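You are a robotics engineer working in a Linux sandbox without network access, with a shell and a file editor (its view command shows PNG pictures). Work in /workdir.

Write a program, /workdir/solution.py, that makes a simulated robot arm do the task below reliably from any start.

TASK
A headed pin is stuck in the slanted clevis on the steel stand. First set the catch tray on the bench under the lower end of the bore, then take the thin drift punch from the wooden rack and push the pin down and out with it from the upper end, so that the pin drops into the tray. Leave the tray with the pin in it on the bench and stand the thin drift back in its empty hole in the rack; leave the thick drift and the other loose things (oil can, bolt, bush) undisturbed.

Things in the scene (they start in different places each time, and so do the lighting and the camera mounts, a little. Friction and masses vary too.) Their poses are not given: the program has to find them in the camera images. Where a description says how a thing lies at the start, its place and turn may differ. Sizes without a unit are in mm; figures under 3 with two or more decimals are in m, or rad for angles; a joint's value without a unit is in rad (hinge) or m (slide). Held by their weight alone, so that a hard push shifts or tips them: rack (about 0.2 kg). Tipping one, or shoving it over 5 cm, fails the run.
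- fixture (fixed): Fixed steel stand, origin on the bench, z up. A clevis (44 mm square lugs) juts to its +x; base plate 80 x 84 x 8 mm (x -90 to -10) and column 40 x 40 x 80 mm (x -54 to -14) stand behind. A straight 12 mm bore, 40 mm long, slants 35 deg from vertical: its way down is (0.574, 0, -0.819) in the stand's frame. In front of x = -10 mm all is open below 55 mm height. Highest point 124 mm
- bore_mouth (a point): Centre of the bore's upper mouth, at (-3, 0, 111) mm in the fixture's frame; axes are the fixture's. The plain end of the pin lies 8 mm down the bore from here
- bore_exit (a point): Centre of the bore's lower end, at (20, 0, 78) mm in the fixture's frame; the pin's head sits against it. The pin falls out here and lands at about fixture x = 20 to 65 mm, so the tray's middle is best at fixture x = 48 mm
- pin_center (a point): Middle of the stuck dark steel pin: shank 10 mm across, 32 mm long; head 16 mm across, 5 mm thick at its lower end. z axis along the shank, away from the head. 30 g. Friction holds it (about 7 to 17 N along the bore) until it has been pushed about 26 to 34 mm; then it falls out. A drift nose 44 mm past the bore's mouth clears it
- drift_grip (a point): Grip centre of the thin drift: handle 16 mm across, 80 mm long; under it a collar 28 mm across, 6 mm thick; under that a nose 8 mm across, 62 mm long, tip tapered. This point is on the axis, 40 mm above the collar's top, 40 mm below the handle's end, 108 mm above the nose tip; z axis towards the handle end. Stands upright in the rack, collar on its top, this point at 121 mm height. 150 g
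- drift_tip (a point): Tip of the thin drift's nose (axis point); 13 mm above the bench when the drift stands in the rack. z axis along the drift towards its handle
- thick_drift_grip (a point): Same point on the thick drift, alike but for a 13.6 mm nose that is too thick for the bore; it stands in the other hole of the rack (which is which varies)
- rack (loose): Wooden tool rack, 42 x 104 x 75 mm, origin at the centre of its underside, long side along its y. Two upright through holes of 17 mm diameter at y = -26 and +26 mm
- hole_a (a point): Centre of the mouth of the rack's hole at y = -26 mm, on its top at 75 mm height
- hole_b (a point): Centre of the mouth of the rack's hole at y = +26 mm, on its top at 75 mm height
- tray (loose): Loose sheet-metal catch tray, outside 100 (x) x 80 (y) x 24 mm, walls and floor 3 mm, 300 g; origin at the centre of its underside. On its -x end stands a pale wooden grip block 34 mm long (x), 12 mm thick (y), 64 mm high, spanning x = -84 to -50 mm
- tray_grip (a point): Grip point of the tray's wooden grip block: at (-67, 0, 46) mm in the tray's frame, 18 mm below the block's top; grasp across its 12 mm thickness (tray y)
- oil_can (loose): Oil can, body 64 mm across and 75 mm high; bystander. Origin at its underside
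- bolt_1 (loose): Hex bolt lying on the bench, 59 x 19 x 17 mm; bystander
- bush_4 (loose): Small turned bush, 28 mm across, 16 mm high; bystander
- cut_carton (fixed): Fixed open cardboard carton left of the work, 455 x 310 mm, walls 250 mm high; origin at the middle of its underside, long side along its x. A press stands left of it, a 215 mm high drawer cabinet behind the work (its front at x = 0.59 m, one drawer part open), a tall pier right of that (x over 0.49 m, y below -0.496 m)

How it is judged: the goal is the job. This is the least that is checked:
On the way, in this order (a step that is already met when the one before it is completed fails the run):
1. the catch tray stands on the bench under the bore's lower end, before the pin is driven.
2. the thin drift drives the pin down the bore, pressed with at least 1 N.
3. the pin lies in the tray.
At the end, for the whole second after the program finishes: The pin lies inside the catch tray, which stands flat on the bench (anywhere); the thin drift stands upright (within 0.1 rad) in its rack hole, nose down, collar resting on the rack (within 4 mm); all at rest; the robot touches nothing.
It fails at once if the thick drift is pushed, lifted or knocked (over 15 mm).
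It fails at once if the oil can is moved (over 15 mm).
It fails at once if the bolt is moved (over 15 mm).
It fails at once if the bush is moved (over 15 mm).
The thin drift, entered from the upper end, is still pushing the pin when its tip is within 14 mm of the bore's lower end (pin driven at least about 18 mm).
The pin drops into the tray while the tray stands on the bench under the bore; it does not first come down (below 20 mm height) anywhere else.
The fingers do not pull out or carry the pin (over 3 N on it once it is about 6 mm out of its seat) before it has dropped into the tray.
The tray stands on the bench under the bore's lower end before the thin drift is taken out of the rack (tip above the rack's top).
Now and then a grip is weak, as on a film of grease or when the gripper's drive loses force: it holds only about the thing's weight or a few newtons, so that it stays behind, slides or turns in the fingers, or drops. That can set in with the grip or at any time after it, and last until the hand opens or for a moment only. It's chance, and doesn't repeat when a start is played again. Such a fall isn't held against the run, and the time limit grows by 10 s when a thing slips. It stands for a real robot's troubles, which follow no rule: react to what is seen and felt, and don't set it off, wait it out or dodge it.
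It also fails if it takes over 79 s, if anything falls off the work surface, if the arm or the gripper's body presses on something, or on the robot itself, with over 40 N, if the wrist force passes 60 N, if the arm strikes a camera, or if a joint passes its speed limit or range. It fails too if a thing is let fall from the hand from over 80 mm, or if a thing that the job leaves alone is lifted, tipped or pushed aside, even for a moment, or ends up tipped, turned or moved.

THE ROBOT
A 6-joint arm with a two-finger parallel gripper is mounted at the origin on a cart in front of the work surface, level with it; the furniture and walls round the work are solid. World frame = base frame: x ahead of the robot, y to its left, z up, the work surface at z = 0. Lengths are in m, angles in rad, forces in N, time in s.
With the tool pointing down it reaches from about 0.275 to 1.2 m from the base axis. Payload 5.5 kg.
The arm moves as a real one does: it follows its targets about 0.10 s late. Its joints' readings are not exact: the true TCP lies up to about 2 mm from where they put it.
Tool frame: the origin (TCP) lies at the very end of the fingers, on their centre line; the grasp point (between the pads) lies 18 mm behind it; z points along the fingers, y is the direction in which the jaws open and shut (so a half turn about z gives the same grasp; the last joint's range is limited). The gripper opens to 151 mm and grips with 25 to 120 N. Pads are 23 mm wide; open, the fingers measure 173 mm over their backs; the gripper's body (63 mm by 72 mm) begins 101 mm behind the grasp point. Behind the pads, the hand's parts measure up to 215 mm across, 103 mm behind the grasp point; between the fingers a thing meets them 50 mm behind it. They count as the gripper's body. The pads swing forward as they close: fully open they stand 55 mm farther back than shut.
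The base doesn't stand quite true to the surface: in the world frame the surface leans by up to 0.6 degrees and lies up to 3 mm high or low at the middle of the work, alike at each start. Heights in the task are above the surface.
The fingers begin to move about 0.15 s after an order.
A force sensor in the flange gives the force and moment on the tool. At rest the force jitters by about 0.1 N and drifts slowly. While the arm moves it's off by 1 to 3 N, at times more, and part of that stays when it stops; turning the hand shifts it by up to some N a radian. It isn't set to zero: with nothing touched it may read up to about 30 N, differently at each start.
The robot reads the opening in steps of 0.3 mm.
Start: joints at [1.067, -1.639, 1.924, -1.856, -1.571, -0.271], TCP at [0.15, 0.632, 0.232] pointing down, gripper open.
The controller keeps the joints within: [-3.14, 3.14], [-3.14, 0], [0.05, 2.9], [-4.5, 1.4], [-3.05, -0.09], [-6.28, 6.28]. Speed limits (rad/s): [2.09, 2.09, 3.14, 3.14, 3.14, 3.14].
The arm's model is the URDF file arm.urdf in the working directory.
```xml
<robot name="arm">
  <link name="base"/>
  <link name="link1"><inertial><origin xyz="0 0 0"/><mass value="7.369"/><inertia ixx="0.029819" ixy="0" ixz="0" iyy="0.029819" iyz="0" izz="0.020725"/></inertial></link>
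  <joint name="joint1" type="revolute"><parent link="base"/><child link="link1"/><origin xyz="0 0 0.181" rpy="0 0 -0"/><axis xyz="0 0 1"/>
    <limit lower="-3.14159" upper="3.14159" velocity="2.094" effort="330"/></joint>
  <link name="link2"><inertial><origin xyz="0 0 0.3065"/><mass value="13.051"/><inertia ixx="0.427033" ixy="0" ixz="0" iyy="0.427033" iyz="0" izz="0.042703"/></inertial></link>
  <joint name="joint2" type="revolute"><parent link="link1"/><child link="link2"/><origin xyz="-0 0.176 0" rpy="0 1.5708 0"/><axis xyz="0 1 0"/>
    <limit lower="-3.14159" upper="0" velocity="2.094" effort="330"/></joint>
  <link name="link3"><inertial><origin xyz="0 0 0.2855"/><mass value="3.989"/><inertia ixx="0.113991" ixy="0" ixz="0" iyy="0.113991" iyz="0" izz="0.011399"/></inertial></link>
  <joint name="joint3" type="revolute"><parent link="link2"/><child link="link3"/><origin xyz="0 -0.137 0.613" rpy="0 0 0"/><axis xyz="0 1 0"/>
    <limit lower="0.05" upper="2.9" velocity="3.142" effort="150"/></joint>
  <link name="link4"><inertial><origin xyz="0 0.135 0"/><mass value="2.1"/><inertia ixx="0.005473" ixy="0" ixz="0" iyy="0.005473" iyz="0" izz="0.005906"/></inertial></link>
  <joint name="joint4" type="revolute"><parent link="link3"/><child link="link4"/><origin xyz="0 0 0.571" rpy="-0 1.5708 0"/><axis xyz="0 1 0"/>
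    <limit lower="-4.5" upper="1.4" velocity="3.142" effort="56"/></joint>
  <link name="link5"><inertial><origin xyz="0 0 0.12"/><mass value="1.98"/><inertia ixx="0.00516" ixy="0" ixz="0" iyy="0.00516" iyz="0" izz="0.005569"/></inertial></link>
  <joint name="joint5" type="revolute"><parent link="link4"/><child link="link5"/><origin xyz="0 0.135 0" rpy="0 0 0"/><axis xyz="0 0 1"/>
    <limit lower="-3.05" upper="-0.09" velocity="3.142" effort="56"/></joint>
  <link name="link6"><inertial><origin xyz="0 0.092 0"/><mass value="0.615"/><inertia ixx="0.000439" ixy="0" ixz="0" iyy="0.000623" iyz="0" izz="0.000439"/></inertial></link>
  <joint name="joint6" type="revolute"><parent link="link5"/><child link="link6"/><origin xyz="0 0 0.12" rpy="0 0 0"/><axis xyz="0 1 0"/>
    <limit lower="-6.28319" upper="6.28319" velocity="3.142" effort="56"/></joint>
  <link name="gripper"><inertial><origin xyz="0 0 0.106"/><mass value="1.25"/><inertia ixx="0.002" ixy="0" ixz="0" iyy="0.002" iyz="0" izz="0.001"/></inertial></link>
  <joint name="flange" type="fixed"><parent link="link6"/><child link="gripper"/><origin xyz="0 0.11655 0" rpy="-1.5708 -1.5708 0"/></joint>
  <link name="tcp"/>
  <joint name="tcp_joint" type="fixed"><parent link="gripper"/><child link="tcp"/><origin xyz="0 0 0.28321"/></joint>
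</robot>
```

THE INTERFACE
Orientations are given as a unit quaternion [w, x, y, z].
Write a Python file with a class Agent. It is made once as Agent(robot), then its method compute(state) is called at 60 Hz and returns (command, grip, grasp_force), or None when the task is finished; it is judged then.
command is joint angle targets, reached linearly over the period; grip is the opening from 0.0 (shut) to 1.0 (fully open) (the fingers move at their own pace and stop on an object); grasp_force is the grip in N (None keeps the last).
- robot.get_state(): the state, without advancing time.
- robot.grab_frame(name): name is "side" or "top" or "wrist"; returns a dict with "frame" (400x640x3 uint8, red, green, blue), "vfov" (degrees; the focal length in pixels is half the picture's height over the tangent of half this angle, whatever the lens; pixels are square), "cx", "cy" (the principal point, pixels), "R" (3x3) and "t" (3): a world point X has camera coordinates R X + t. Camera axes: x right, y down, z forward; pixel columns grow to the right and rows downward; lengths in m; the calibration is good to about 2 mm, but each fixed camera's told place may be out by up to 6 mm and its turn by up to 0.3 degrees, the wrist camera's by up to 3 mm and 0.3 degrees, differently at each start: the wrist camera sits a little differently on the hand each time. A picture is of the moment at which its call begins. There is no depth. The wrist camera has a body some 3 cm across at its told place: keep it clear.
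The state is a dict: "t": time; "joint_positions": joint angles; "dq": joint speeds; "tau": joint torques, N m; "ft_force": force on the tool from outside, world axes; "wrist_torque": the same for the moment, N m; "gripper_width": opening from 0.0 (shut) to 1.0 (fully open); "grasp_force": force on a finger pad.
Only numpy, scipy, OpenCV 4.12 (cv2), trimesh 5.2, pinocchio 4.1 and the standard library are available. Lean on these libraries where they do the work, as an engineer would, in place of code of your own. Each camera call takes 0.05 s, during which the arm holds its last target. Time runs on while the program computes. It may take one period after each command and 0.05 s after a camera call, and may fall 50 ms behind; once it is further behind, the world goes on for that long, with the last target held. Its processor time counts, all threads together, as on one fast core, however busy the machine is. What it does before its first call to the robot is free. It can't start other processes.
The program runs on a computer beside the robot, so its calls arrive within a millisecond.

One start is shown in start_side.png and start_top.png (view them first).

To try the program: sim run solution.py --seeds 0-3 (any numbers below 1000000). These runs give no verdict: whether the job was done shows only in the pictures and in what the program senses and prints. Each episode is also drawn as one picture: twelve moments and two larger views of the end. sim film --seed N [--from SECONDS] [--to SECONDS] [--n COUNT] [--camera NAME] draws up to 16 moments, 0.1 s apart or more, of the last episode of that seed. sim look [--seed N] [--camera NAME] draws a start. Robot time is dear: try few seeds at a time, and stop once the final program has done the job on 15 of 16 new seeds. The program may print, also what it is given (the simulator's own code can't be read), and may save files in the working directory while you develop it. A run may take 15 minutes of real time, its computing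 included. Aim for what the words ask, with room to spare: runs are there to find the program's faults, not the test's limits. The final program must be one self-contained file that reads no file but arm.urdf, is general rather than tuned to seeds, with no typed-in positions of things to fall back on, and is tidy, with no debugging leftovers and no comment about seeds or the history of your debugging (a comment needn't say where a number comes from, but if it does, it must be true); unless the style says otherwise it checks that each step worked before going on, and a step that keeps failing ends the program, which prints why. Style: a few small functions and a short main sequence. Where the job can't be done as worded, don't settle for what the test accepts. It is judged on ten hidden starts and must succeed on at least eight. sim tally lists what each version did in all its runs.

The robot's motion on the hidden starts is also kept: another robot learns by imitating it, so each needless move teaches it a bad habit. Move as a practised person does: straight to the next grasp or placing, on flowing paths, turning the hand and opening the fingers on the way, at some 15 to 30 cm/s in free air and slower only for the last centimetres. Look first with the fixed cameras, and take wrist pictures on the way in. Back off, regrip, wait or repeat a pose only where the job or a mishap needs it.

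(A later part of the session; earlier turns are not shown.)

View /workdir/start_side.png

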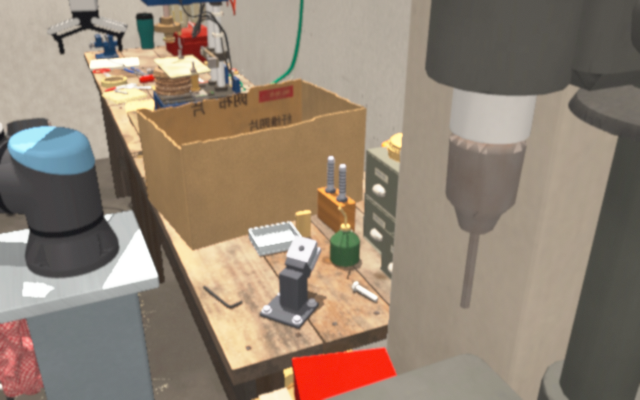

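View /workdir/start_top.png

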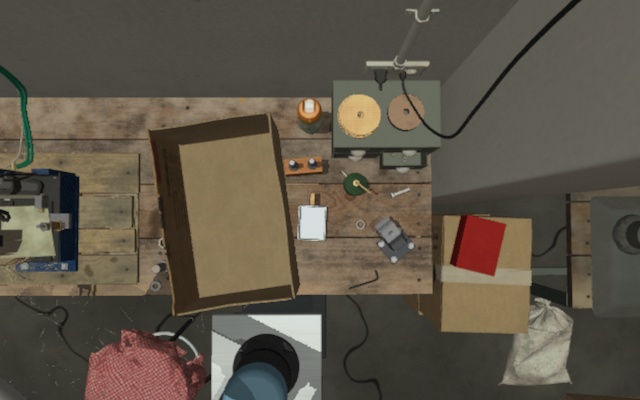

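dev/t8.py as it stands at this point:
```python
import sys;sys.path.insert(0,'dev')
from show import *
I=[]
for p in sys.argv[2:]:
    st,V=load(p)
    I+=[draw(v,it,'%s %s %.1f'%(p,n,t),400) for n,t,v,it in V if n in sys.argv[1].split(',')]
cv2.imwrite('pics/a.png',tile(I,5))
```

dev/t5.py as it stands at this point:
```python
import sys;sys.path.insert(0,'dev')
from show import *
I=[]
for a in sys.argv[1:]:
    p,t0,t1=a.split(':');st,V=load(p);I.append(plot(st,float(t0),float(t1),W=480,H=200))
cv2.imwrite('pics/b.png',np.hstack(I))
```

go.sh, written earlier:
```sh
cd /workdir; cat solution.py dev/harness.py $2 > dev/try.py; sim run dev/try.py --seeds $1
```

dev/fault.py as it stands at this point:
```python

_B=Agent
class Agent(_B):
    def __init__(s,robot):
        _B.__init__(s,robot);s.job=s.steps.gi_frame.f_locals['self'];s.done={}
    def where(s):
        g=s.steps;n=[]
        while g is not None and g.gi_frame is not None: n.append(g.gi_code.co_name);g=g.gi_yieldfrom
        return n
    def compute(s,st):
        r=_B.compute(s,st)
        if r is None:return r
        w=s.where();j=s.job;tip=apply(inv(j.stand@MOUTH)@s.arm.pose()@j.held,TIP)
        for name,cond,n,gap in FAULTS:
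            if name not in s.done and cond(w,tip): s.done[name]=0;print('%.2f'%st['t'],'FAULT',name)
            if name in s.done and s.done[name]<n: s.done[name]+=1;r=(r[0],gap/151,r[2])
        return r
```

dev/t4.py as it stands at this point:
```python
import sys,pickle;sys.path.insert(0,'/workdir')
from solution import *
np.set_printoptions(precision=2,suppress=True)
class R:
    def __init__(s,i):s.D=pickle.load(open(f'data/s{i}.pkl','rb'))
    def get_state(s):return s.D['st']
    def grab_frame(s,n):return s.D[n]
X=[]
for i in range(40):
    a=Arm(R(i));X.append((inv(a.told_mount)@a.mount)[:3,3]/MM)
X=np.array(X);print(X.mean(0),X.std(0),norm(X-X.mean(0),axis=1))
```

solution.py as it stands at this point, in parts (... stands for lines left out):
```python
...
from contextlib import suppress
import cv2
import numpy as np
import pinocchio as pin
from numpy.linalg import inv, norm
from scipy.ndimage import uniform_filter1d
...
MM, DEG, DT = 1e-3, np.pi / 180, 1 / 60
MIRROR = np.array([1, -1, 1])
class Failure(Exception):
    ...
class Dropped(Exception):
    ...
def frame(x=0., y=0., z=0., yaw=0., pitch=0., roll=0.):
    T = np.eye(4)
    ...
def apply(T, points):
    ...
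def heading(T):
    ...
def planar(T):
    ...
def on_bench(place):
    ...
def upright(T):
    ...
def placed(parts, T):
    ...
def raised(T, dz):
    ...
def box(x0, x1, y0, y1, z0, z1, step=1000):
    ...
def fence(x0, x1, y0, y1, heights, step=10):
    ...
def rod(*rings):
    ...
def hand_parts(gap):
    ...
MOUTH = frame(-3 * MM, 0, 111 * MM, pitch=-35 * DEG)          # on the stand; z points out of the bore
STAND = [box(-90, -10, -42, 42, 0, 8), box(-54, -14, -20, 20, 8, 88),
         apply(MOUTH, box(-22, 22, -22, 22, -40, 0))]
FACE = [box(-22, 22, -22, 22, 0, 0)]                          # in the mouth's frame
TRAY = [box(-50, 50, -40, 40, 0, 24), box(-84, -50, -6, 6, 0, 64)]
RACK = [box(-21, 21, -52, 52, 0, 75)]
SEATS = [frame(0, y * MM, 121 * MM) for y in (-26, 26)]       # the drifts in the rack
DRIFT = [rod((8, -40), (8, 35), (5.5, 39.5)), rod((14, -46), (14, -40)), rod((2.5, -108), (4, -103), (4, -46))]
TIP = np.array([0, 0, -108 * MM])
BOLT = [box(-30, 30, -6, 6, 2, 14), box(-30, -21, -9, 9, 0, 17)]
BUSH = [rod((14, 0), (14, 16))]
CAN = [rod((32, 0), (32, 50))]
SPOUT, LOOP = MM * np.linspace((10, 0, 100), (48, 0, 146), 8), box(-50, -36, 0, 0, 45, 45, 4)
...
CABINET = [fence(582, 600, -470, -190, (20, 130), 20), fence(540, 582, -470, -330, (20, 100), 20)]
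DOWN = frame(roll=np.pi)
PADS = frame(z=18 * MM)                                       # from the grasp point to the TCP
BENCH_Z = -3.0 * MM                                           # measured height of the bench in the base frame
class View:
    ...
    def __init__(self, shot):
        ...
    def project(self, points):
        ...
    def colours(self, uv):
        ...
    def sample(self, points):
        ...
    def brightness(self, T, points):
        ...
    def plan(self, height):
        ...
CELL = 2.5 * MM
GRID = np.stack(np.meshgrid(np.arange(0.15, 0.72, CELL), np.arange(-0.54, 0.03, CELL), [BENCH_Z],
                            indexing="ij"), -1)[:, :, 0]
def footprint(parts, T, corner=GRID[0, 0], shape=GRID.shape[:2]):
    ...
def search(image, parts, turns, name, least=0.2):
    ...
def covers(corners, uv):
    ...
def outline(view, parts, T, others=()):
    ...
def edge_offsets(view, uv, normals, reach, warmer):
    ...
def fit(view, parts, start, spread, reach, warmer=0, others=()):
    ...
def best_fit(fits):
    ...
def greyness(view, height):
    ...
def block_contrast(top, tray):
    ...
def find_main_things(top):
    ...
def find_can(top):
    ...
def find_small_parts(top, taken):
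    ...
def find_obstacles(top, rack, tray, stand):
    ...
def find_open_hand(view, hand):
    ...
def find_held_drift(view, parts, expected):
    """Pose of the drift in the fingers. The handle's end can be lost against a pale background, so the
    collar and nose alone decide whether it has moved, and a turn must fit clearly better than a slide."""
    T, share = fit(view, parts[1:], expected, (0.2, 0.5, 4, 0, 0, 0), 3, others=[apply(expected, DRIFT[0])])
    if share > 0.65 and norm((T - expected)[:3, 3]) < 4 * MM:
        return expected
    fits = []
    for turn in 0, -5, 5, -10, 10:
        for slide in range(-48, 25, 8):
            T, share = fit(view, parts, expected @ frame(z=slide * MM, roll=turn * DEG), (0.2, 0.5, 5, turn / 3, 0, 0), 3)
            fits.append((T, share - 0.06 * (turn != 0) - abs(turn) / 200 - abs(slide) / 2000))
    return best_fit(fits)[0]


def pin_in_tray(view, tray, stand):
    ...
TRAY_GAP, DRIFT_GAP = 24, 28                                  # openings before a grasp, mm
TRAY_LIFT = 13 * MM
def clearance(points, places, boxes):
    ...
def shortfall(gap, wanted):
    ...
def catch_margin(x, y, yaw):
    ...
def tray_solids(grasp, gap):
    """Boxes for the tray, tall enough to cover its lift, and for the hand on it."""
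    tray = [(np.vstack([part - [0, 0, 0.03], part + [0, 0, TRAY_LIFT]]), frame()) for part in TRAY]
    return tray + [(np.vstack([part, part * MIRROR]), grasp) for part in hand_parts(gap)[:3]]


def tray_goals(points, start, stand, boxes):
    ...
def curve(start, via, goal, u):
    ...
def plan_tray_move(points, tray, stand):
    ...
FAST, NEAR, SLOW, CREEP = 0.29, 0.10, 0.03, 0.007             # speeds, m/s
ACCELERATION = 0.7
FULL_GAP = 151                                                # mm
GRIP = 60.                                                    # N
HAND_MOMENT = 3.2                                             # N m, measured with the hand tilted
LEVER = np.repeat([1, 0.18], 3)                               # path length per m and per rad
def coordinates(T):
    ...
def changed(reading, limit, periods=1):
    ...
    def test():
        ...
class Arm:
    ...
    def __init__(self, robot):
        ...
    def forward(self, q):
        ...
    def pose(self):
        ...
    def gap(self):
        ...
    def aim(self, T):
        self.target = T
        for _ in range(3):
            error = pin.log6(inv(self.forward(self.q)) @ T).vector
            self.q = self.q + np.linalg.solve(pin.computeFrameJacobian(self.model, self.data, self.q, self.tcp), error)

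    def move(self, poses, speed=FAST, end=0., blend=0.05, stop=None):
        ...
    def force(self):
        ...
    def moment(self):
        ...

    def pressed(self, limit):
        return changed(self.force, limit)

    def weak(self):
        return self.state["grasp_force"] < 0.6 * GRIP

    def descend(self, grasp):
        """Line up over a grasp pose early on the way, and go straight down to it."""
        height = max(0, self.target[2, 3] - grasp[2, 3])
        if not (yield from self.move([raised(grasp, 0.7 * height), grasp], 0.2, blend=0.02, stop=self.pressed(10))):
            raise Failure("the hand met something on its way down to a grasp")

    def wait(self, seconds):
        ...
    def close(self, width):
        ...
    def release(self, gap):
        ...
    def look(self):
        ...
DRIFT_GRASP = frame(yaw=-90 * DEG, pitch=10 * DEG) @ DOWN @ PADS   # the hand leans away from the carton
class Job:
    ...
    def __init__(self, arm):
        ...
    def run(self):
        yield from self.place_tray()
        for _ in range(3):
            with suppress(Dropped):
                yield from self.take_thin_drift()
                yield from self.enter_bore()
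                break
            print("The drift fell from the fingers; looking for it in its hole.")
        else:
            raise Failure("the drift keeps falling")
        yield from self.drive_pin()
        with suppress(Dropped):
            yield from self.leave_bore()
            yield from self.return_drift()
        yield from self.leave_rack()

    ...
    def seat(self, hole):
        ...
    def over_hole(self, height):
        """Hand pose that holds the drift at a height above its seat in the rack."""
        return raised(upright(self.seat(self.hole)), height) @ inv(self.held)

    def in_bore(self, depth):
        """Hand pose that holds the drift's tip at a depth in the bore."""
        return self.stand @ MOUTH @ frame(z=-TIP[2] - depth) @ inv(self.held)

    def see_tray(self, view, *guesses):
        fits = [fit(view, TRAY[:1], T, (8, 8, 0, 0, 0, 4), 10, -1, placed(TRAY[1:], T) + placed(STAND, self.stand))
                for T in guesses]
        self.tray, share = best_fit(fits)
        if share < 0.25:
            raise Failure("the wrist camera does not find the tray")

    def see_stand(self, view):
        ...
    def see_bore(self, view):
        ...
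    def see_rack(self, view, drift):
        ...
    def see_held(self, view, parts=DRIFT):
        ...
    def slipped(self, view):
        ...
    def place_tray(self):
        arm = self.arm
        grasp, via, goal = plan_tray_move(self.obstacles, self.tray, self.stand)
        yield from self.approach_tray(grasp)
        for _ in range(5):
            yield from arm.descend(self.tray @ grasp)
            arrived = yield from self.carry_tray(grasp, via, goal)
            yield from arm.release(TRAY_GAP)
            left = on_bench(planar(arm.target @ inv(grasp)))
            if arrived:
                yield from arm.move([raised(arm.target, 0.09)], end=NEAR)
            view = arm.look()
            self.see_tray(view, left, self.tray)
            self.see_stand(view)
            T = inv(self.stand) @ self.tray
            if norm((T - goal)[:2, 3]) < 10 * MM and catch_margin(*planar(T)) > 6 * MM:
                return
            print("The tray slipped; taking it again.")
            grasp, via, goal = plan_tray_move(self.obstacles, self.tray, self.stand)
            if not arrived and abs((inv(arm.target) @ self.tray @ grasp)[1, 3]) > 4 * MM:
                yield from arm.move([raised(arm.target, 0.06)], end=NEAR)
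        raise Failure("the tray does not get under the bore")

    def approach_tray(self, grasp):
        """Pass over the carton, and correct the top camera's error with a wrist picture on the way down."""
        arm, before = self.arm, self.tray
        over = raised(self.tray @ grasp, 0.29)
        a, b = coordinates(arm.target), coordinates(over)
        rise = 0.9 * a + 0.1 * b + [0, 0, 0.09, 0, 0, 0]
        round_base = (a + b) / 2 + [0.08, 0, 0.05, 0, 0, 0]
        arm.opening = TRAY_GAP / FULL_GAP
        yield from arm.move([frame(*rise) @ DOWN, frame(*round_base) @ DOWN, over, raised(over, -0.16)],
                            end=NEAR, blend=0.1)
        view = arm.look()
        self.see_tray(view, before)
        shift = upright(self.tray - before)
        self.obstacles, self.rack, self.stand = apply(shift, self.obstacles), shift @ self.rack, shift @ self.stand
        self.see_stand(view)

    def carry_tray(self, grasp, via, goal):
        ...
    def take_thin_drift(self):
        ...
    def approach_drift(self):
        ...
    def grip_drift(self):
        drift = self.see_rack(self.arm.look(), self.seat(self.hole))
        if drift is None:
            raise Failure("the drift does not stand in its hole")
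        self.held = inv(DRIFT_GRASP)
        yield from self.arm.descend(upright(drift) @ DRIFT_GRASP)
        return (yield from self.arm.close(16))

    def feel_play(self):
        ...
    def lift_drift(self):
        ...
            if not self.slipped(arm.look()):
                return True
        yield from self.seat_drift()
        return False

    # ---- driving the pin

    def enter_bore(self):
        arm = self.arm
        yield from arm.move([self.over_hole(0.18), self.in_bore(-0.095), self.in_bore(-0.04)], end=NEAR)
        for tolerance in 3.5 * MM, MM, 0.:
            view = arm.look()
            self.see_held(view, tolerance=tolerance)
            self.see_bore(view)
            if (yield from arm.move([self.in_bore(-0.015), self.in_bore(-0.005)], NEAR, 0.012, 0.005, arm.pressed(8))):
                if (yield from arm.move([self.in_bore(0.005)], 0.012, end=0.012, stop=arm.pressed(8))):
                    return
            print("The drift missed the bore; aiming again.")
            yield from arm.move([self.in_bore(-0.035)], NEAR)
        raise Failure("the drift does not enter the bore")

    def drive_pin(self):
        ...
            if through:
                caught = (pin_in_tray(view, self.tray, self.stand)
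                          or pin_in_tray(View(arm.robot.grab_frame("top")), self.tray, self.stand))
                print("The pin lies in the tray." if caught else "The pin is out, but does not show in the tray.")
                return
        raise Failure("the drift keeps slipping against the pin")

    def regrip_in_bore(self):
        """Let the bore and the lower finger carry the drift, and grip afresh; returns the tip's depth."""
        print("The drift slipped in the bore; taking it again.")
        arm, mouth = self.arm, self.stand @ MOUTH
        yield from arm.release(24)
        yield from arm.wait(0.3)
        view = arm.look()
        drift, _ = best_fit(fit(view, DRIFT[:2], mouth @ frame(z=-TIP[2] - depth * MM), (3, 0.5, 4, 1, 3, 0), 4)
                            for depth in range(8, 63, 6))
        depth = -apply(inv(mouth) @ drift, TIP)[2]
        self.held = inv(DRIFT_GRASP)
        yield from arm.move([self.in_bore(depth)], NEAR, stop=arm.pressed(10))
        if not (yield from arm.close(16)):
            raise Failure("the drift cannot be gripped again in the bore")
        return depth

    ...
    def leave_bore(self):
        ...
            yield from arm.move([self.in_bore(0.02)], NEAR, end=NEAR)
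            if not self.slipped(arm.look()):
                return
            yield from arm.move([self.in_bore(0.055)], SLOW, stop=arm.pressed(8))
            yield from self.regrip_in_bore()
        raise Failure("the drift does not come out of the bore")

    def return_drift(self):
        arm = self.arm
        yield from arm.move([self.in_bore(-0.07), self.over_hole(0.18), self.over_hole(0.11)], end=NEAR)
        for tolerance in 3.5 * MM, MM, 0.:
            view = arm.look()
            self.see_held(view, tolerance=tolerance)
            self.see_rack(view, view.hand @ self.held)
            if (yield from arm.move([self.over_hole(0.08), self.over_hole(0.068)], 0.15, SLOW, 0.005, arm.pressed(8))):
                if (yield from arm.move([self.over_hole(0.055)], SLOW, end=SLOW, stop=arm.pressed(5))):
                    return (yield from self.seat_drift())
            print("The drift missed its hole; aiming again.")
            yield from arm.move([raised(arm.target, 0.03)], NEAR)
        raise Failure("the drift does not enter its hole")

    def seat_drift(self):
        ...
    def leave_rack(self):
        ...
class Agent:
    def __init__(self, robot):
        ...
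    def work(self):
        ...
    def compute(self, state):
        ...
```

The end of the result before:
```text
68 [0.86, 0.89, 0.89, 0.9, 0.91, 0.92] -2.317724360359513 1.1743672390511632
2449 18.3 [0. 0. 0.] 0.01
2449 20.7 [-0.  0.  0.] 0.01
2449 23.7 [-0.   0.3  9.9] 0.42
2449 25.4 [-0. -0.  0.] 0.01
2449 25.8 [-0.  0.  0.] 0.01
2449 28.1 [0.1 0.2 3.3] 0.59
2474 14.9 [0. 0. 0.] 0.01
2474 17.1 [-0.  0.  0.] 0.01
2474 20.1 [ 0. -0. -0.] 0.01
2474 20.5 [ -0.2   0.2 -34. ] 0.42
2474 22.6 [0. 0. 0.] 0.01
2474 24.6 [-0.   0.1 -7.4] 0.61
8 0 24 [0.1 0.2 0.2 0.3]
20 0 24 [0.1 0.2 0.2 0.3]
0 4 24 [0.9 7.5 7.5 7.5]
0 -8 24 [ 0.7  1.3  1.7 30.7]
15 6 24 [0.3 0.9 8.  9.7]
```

```bash
cd /workdir; python3 - <<'E'
s=open('solution.py').read()
a=s.index("    def enter_bore(");b=s.index("    def regrip_in_bore")
s=s[:a]+'''    def approach_bore(self):
        yield from self.arm.move([self.over_hole(0.18), self.in_bore(-0.095), self.in_bore(-0.04)], end=NEAR)

    def enter_bore(self):
        """Aim with a wrist picture and ease the tip in, onto the pin; returns False if it met the stand."""
        arm = self.arm
        view = arm.look()
        self.see_held(view)
        self.see_bore(view)
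        return ((yield from arm.move([self.in_bore(-0.015), self.in_bore(-0.006)], NEAR, 0.012, 0.005, arm.pressed(8)))
                and (yield from arm.move([self.in_bore(0.006)], 0.012, end=0.012, stop=arm.pressed(23))))

    def drive_pin(self):
        arm, inside = self.arm, False
        for _ in range(5):
            if inside or (yield from self.enter_bore()):
                yield from arm.move([self.in_bore(0.048)], 0.025, stop=arm.pressed(28))
                view = arm.look()
                slipped = self.slipped(view)
                depth = self.depth(arm.target @ self.held)
                inside = slipped and depth > 0.02
                if inside:
                    depth = yield from self.regrip_in_bore()
                if depth > 0.046:
                    return self.report_pin(view)
            if not inside:
                print("The drift jammed at the bore; aiming again.")
                yield from arm.move([self.in_bore(-0.035)], NEAR)
        raise Failure("the drift does not get through the bore")

    def report_pin(self, view):
        caught = (pin_in_tray(view, self.tray, self.stand)
                  or pin_in_tray(View(self.arm.robot.grab_frame("top")), self.tray, self.stand))
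        print("The pin lies in the tray." if caught else "The pin is out, but does not show in the tray.")

'''+s[b:]
s=s.replace("                yield from self.enter_bore()\n                break","                yield from self.approach_bore()\n                break")
s=s.replace('''    def see_tray(''','''    def depth(self, drift):
        """How deep in the bore the tip of a drift so posed is."""
        return -apply(inv(self.stand @ MOUTH) @ drift, TIP)[2]

    def see_tray(''')
s=s.replace("depth = -apply(inv(mouth) @ drift, TIP)[2]\n        self.held = inv(DRIFT_GRASP)","depth, self.held = self.depth(drift), inv(DRIFT_GRASP)")
s=s.replace("        for tolerance in 3.5 * MM, MM, 0.:\n            view = arm.look()\n            self.see_held(view, tolerance=tolerance)","        for _ in range(3):\n            view = arm.look()\n            self.see_held(view)")
s=s.replace('''            T, share = fit(view, parts, expected @ frame(z=slide * MM, roll=turn * DEG), (0.2, 0.5, 5, turn / 3, 0, 0), 3)
''','''            guess = expected @ frame(z=slide * MM, roll=turn * DEG)
            T, share = fit(view, parts, guess, (0.2, 0.5, 5, turn / 3, 0, 0), 3)
''')
s=s.replace('''    """Pose of the drift in the fingers. The handle's end can be lost against a pale background, so the
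    collar and nose alone decide whether it has moved, and a turn must fit clearly better than a slide."""''','''    """Pose of the drift in the fingers.

    The handle's end can be lost against a pale background, so collar and nose alone decide whether the
    drift has moved, and a turn must fit clearly better than a plain slide.
    """''')
open('solution.py','w').write(s)
E
sed -i "s/s.job=s.steps.gi_frame.f_locals\['self'\];//; s/w=s.where();j=s.job;/w=s.where()[1:];j=s.steps.gi_yieldfrom.gi_frame.f_locals['self'];/" dev/fault.py
cat dev/fault.py dev/hook.py > dev/f1.py; cat >> dev/f1.py <<'E'
FAULTS=[('push',lambda w,t:'drive_pin' in w and norm(t[:2])<.004 and t[2]<-.009,55,16.5)]
E
cat dev/fault.py dev/hook.py > dev/f2.py; cat >> dev/f2.py <<'E'
FAULTS=[('back',lambda w,t:w[1:]==['return_drift','move'] and norm(t)>.12,4,17)]
_sb=Job.see_bore
def _b(self,v):
    _sb(self,v)
    if not hasattr(self,'_m'): self._m=1;self.stand=self.stand@frame(y=.007);print('FAULT miss')
Job.see_bore=_b
E
bash dev/go.sh 26 dev/f1.py & bash dev/go.sh 27 dev/f2.py > /dev/null 2>&1 --help; wait
```

```text
seed 26: ran (26.9 s, 0.58 s of it while the program computed)
  peaks (forces smoothed over 0.04 s; joint_speed as a share of its limit): {'wrist_N': 22.24, 'joint_speed': 0.46}
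  printed:
    12.93 held False [0. 0. 0.] [0. 0. 0.]
    15.12 held False [ 0.  0. -0.] [ 0.  0. -0.]
    FAULT miss
    The drift jammed at the bore; aiming again.
    16.82 held False [0. 0. 0.] [0. 0. 0.]
    20.00 held False [-0.  0.  0.] [0. 0. 0.]
    The pin lies in the tray.
    20.40 held False [0. 0. 0.] [0. 0. 0.]
    21.62 FAULT back
    22.43 held True [  0.02  -0.02 -12.06] [  0.02  -0.02 -12.06]
    The thin drift stands in the rack.
    log 3030
seed 26 drawn, picture: /workdir/pics/film_76_26.png
1 run
```

```bash
cd /workdir; bash dev/go.sh 28 dev/f1.py; sim tally | tail -25
```

```text
seed 28: ran (29.42 s, 0.44 s of it while the program computed)
  peaks (forces smoothed over 0.04 s; joint_speed as a share of its limit): {'wrist_N': 13.24, 'joint_speed': 0.5}
  printed:
    This drift has too little play to be the thin one; taking the other.
    14.56 held False [0. 0. 0.] [0. 0. 0.]
    16.93 held False [-0.  0.  0.] [0. 0. 0.]
    18.61 FAULT push
    20.09 held True [ 0.02  0.33 19.23] [ 0.02  0.33 19.23]
    The drift slipped in the bore; taking it again.
    22.32 held False [-0.  0. -0.] [-0.  0. -0.]
    The pin lies in the tray.
    22.77 held False [0. 0. 0.] [0. 0. 0.]
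    24.99 held False [ 0. -0.  0.] [0. 0. 0.]
    The thin drift stands in the rack.
    log 3084
seed 28 drawn, picture: /workdir/pics/film_78_28.png
1 run
versions 1-2: 17 runs
version 3, dev/grab.py: 24 runs, on seeds 16-39; peak wrist force 0 N, highest fall 0 mm, largest shift of a thing to be left alone 0 mm
version 4, dev/try.py: 1 runs, on seeds 3; peak wrist force 22 N, highest fall 0 mm, largest shift of a thing to be left alone 0 mm
version 5, dev/try.py: 2 runs, on seeds 1-2; peak wrist force 39 N, highest fall 25 mm, largest shift of a thing to be left alone 1 mm
version 6, dev/try.py: 6 runs, on seeds 4-9; peak wrist force 16 N, highest fall 33 mm, largest shift of a thing to be left alone 1 mm
version 7, dev/try.py: 8 runs, on seeds 4-6,11-15; peak wrist force 61 N, highest fall 28 mm, largest shift of a thing to be left alone 0 mm
version 8, dev/try.py: 1 runs, on seeds 12; peak wrist force 18 N, highest fall 29 mm, largest shift of a thing to be left alone 0 mm
version 9, dev/try.py: 1 runs, on seeds 18; peak wrist force 12 N, highest fall 28 mm, largest shift of a thing to be left alone 0 mm
version 10, dev/try.py: 6 runs, on seeds 20-25; peak wrist force 28 N, highest fall 150 mm, largest shift of a thing to be left alone 4 mm
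version 11, solution.py: 8 runs, on seeds 100-107; peak wrist force 39 N, highest fall 1026 mm, largest shift of a thing to be left alone 0 mm
version 12, dev/try.py: 1 runs, on seeds 107; peak wrist force 15 N, highest fall 22 mm, largest shift of a thing to be left alone 0 mm
version 13, dev/try.py: 2 runs, on seeds 26-27; peak wrist force 22 N, highest fall 33 mm, largest shift of a thing to be left alone 0 mm
version 14, dev/try.py: 1 runs, on seeds 28; peak wrist force 13 N, highest fall 30 mm, largest shift of a thing to be left alone 0 mm
The program as it stands hasn't run.
```

```bash
cd /workdir; python3 -m pyflakes solution.py 2>/dev/null; awk 'length>120' solution.py; sim run solution.py --seeds 200-207 | sed 's/(forces.*limit)//'
```

```text
seed 200: ran (28.98 s, 0.67 s of it while the program computed)
  peaks : {'wrist_N': 14.01, 'joint_speed': 0.5}
  printed:
    The drift slipped at the rack; taking it again.
    The drift slipped at the rack; taking it again.
    The pin lies in the tray.
    The thin drift stands in the rack.
seed 201: ran (26.58 s, 0.82 s of it while the program computed)
  peaks : {'wrist_N': 12.96, 'joint_speed': 0.51}
  printed:
    The pin lies in the tray.
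    The thin drift stands in the rack.
seed 202: ran (28.62 s, 0.32 s of it while the program computed)
  peaks : {'wrist_N': 12.67, 'joint_speed': 0.45}
  printed:
    This drift has too little play to be the thin one; taking the other.
    The pin lies in the tray.
    The thin drift stands in the rack.
seed 203: ran (26.12 s, 0.97 s of it while the program computed)
  peaks : {'wrist_N': 12.63, 'joint_speed': 0.48}
  printed:
    The pin lies in the tray.
    The thin drift stands in the rack.
seed 204: ran (7.73 s, 0.27 s of it while the program computed)
  peaks : {'wrist_N': 7.44, 'joint_speed': 0.33}
  printed:
    Stopped: the hand met something on its way down to a grasp.
seed 205: ran (25.91 s, 0.23 s of it while the program computed)
  peaks : {'wrist_N': 14.52, 'joint_speed': 0.42}
  printed:
    The pin lies in the tray.
    The thin drift stands in the rack.
seed 206: ran (25.27 s, 0.23 s of it while the program computed)
  peaks : {'wrist_N': 13.91, 'joint_speed': 0.45}
  printed:
    The pin lies in the tray.
    The thin drift stands in the rack.
seed 207: ran (25.18 s, 0.13 s of it while the program computed)
  peaks : {'wrist_N': 29.29, 'joint_speed': 0.44}
  printed:
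    The pin lies in the tray.
    The thin drift stands in the rack.
seed 200 drawn, picture: /workdir/pics/film_86_200.png
seed 201 drawn, picture: /workdir/pics/film_86_201.png
seed 202 drawn, picture: /workdir/pics/film_86_202.png
seed 203 drawn, picture: /workdir/pics/film_86_203.png
seed 204 drawn, picture: /workdir/pics/film_86_204.png
seed 205 drawn, picture: /workdir/pics/film_86_205.png
seed 206 drawn, picture: /workdir/pics/film_86_206.png
seed 207 drawn, picture: /workdir/pics/film_86_207.png
8 run
```

```bash
cd /workdir; cat dev/hook.py > dev/h2.py; cat >> dev/h2.py <<'E'
_st=Job.see_tray
def _t(self,view,*g):
    _st(self,view,*g);dbg('tray',view,[(TRAY,self.tray),(STAND,self.stand)],(inv(self.stand)@self.tray)[:2,3]/MM)
Job.see_tray=_t
_sb=Job.see_bore
def _b(self,v):
    o=self.stand;_sb(self,v);dbg('bore',v,[(FACE,self.stand@MOUTH),(DRIFT,v.hand@self.held)],(inv(o@MOUTH)@self.stand@MOUTH)[:2,3]/MM)
Job.see_bore=_b
_pl=plan_tray_move
def plan_tray_move(P,t,s):
    r=_pl(P,t,s);print('plan',r[0][:3,2:].T,planar(r[2]),clearance(P,planar(t),tray_solids(r[0],24))/MM);return r
E
bash dev/go.sh 204 dev/h2.py | tee data/o.txt; bash dev/go.sh 207 dev/h2.py | tee -a data/o.txt; P=($(grep ' log ' data/o.txt | awk '{print $2}')); python3 dev/t8.py tray,bore ${P[@]}; python3 dev/t5.py ${P[0]}:4.5:7.5 ${P[1]}:5:11 ${P[1]}:11:18 ${P[1]}:17:24
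```

View /workdir/pics/a.png

View /workdir/pics/b.png

View /workdir/pics/film_86_204.png

```text
seed 204: ran (7.67 s, 0.21 s of it while the program computed)
  peaks (forces smoothed over 0.04 s; joint_speed as a share of its limit): {'wrist_N': 7.45, 'joint_speed': 0.33}
  printed:
    plan [[-0.34 -0.   -0.94]
     [-0.07 -0.    0.03]] [0.05 0.   3.14] 5.2721143
    5.74 tray [170.81  94.61]
    Stopped: the hand met something on its way down to a grasp.
    log 3275
seed 204 drawn, picture: /workdir/pics/film_87_204.png
1 run
seed 207: ran (25.5 s, 0.18 s of it while the program computed)
  peaks (forces smoothed over 0.04 s; joint_speed as a share of its limit): {'wrist_N': 16.39, 'joint_speed': 0.44}
  printed:
    plan [[ 0.   -0.   -1.  ]
     [-0.07 -0.    0.03]] [0.05 0.01 3.14] 21.655127
    5.80 tray [120.51 147.8 ]
    9.80 tray [51.44 12.83]
    13.32 held False [-0. -0.  0.] [-0.  0.  0.]
    15.58 held False [-0.  0. -0.] [-0.  0. -0.]
    15.58 bore [ 0.1  -0.56]
    18.75 held False [-0.  0. -0.] [-0.  0. -0.]
    The pin lies in the tray.
    19.15 held False [-0. -0.  0.] [-0.  0.  0.]
    21.27 held False [0. 0. 0.] [0. 0. 0.]
    The thin drift stands in the rack.
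    log 3297
seed 207 drawn, picture: /workdir/pics/film_88_207.png
1 run
```

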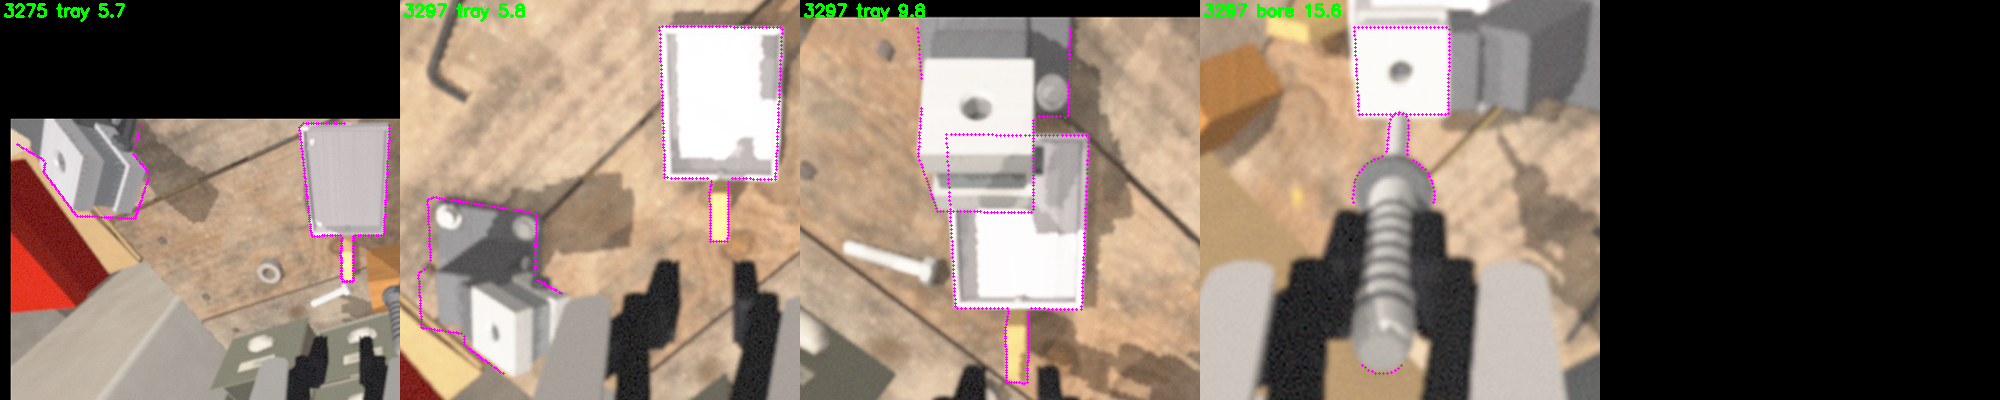

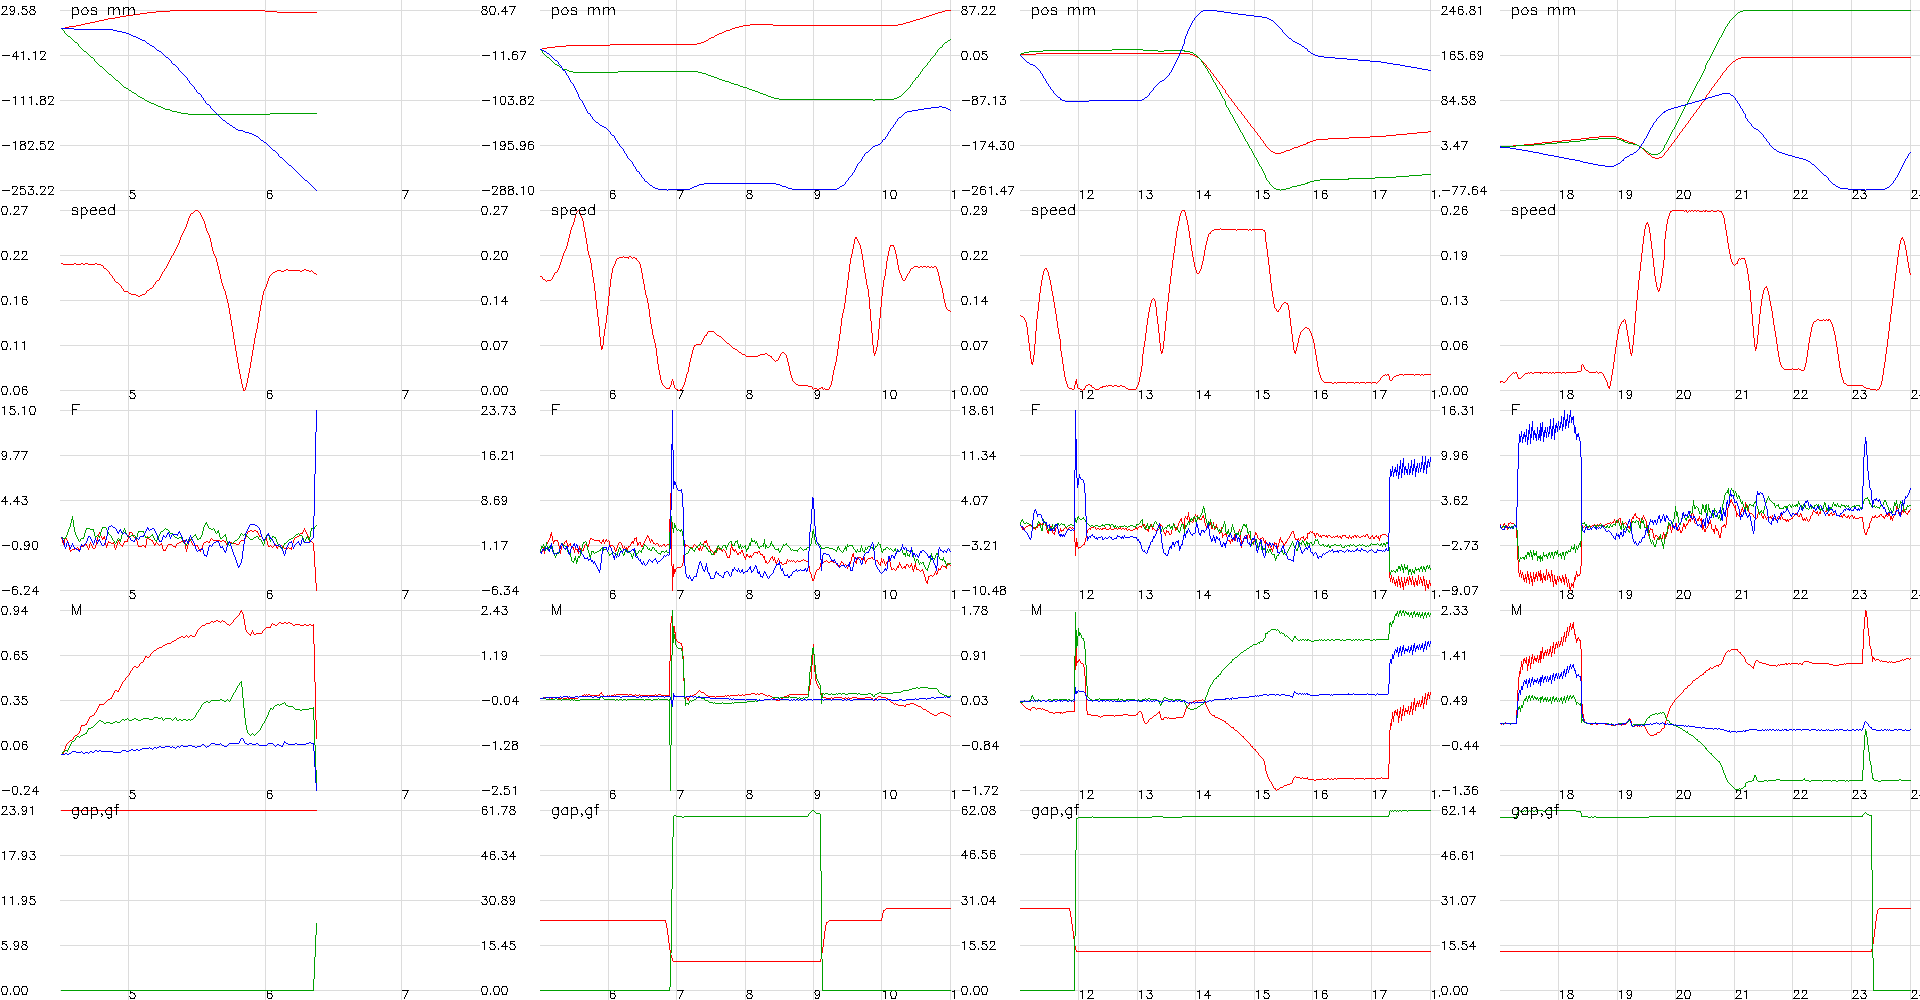

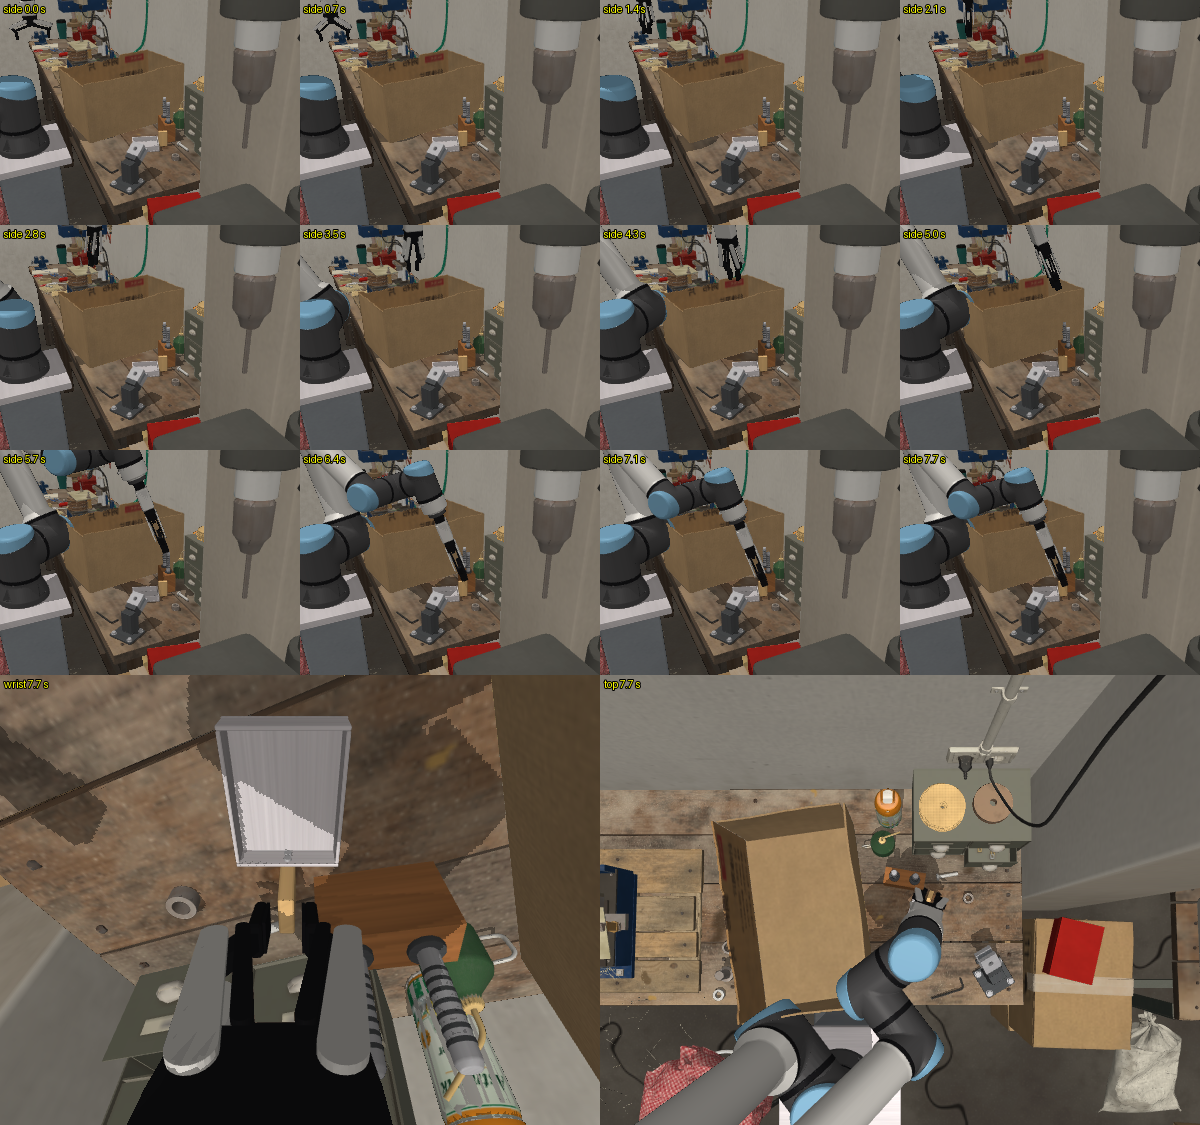

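```bash
cd /workdir; python3 - <<'E'
s=open('solution.py').read()
s=s.replace('''def box(''','''def backed(hand, distance):
    """A hand pose drawn back along its fingers."""
    return hand @ frame(z=-distance)


def box(''',1)
a=s.index("    def descend(");b=s.index("    def wait(")
s=s[:a]+'''    def descend(self, grasp, back):
        """Line up with a grasp pose early on the way, and go straight in; back is raised or backed."""
        height = max(0, self.target[2, 3] - grasp[2, 3])
        if not (yield from self.move([back(grasp, 0.7 * height), grasp], 0.2, blend=0.02, stop=self.pressed(10))):
            raise Failure("the hand met something on its way down to a grasp")

'''+s[b:]
s=s.replace("arm.descend(self.tray @ grasp)","arm.descend(self.tray @ grasp, backed)").replace("descend(upright(drift) @ DRIFT_GRASP)","descend(upright(drift) @ DRIFT_GRASP, raised)")
s=s.replace("arm.move([raised(arm.target, 0.09)], end=NEAR)","arm.move([backed(arm.target, 0.09)], end=NEAR)").replace("arm.move([raised(arm.target, 0.06)], end=NEAR)","arm.move([backed(arm.target, 0.06)], end=NEAR)")
s=s.replace('''        over = raised(self.tray @ grasp, 0.29)
''','''        near = backed(self.tray @ grasp, 0.14)
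        over = raised(near, 0.32 - near[2, 3])
''')
s=s.replace('''        yield from arm.move([frame(*rise) @ DOWN, frame(*round_base) @ DOWN, over, raised(over, -0.16)],
                            end=NEAR, blend=0.1)''','''        yield from arm.move([frame(*rise) @ DOWN, frame(*round_base) @ DOWN, over, near], end=NEAR, blend=0.1)''')
s=s.replace('''    return tray + [(np.vstack([part, part * MIRROR]), grasp) for part in hand_parts(gap)[:3]]''','''    hand = [np.vstack([part, part * MIRROR]) for part in hand_parts(gap)[:3]] + [box(-32, 32, -45, 45, -250, -119)]
    return tray + [(part, grasp) for part in hand]''')
open('solution.py','w').write(s)
E
cat >> dev/h2.py <<'E'
_sr=Job.see_rack
def _r(self,v,d):
    T=_sr(self,v,d);dbg('rack',v,[(RACK,self.rack),(DRIFT[:2],d if T is None else T)],None if T is None else (inv(self.seat(self.hole))@T)[:2,3]/MM,self.arm.state['grasp_force']);return T
Job.see_rack=_r
E
python3 - <<'E'
import pickle
from solution import *
for i in range(40):
    v=View(pickle.load(open(f'data/s{i}.pkl','rb'))['top']);r,t,s=find_main_things(v);P=find_obstacles(v,r,t,s)
    try:
        g,_,G=plan_tray_move(P,t,s);c=clearance(P,planar(t),tray_solids(g,24)[2:])/MM
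        if c<12 or abs(g[0,2])>.01: print(i,round(c,1),g[:3,2].round(2),g[2,3].round(3))
    except Failure as e: print(i,e)
E
bash dev/go.sh 204 dev/h2.py; bash dev/go.sh 200 dev/h2.py
```

```text
0 the tray cannot be set under the bore without shifting a thing that must be left alone
2 10.7 [ 0. -0. -1.] 0.03
6 8.0 [ 0.5  -0.   -0.87] 0.04
18 2.6 [ 0.17 -0.   -0.98] 0.038
25 9.0 [ 0. -0. -1.] 0.03
30 8.9 [ 0. -0. -1.] 0.03
34 9.0 [ 0. -0. -1.] 0.03
seed 204: ran (26.85 s, 0.38 s of it while the program computed)
  peaks (forces smoothed over 0.04 s; joint_speed as a share of its limit): {'wrist_N': 13.97, 'joint_speed': 0.53}
  printed:
    plan [[-0.34 -0.   -0.94]
     [-0.07 -0.    0.03]] [0.05 0.   3.14] 5.2721143
    5.75 tray [170.68  95.4 ]
    7.57 tray [170.9   86.47]
    The tray slipped; taking it again.
    plan [[-0.34 -0.   -0.94]
     [-0.07 -0.    0.03]] [0.05 0.   3.14] 7.028574
    10.67 tray [50.74  0.46]
    12.18 rack [-0.28  0.34] 0.0
    13.97 rack [0.09 3.54] 59.71
    14.40 held False [-0.  0.  0.] [0. 0. 0.]
    16.78 held False [0. 0. 0.] [0. 0. 0.]
    16.78 bore [1.3  0.58]
    19.95 held False [ 0. -0.  0.] [ 0. -0.  0.]
    The pin lies in the tray.
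    20.40 held False [ 0. -0.  0.] [0. 0. 0.]
    22.62 held False [ 0. -0.  0.] [0. 0. 0.]
    22.62 rack [-0.02 -0.71] 59.79
    25.50 rack [0.14 0.64] 0.0
    The thin drift stands in the rack.
    log 3369
seed 204 drawn, picture: /workdir/pics/film_89_204.png
1 run
seed 200: ran (25.36 s, 0.38 s of it while the program computed)
  peaks (forces smoothed over 0.04 s; joint_speed as a share of its limit): {'wrist_N': 15.1, 'joint_speed': 0.5}
  printed:
    plan [[ 0.   -0.   -1.  ]
     [-0.07 -0.    0.03]] [0.05 0.   3.14] 16.451221
    5.30 tray [ 98.54 145.15]
    7.00 tray [ 95.05 143.23]
    The tray slipped; taking it again.
    plan [[ 0.   -0.   -1.  ]
     [-0.07 -0.    0.03]] [0.05 0.   3.14] 15.999996
    9.99 tray [49.29  0.21]
    11.14 rack [-0.18  0.2 ] 0.0
    12.94 rack [0.21 3.65] 59.7
    13.38 held False [-0.  0.  0.] [0. 0. 0.]
    15.53 held False [ 0. -0.  0.] [0. 0. 0.]
    15.53 bore [1.15 0.33]
    18.69 held False [ 0. -0.  0.] [0. 0. 0.]
    The pin lies in the tray.
    19.14 held False [ 0.  0. -0.] [ 0.  0. -0.]
    21.14 held False [-0. -0. -0.] [ 0.  0. -0.]
    21.14 rack [0.04 0.24] 59.81
    24.01 rack [ 0.4  -0.23] 0.0
    The thin drift stands in the rack.
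    log 3390
seed 200 drawn, picture: /workdir/pics/film_90_200.png
1 run
```

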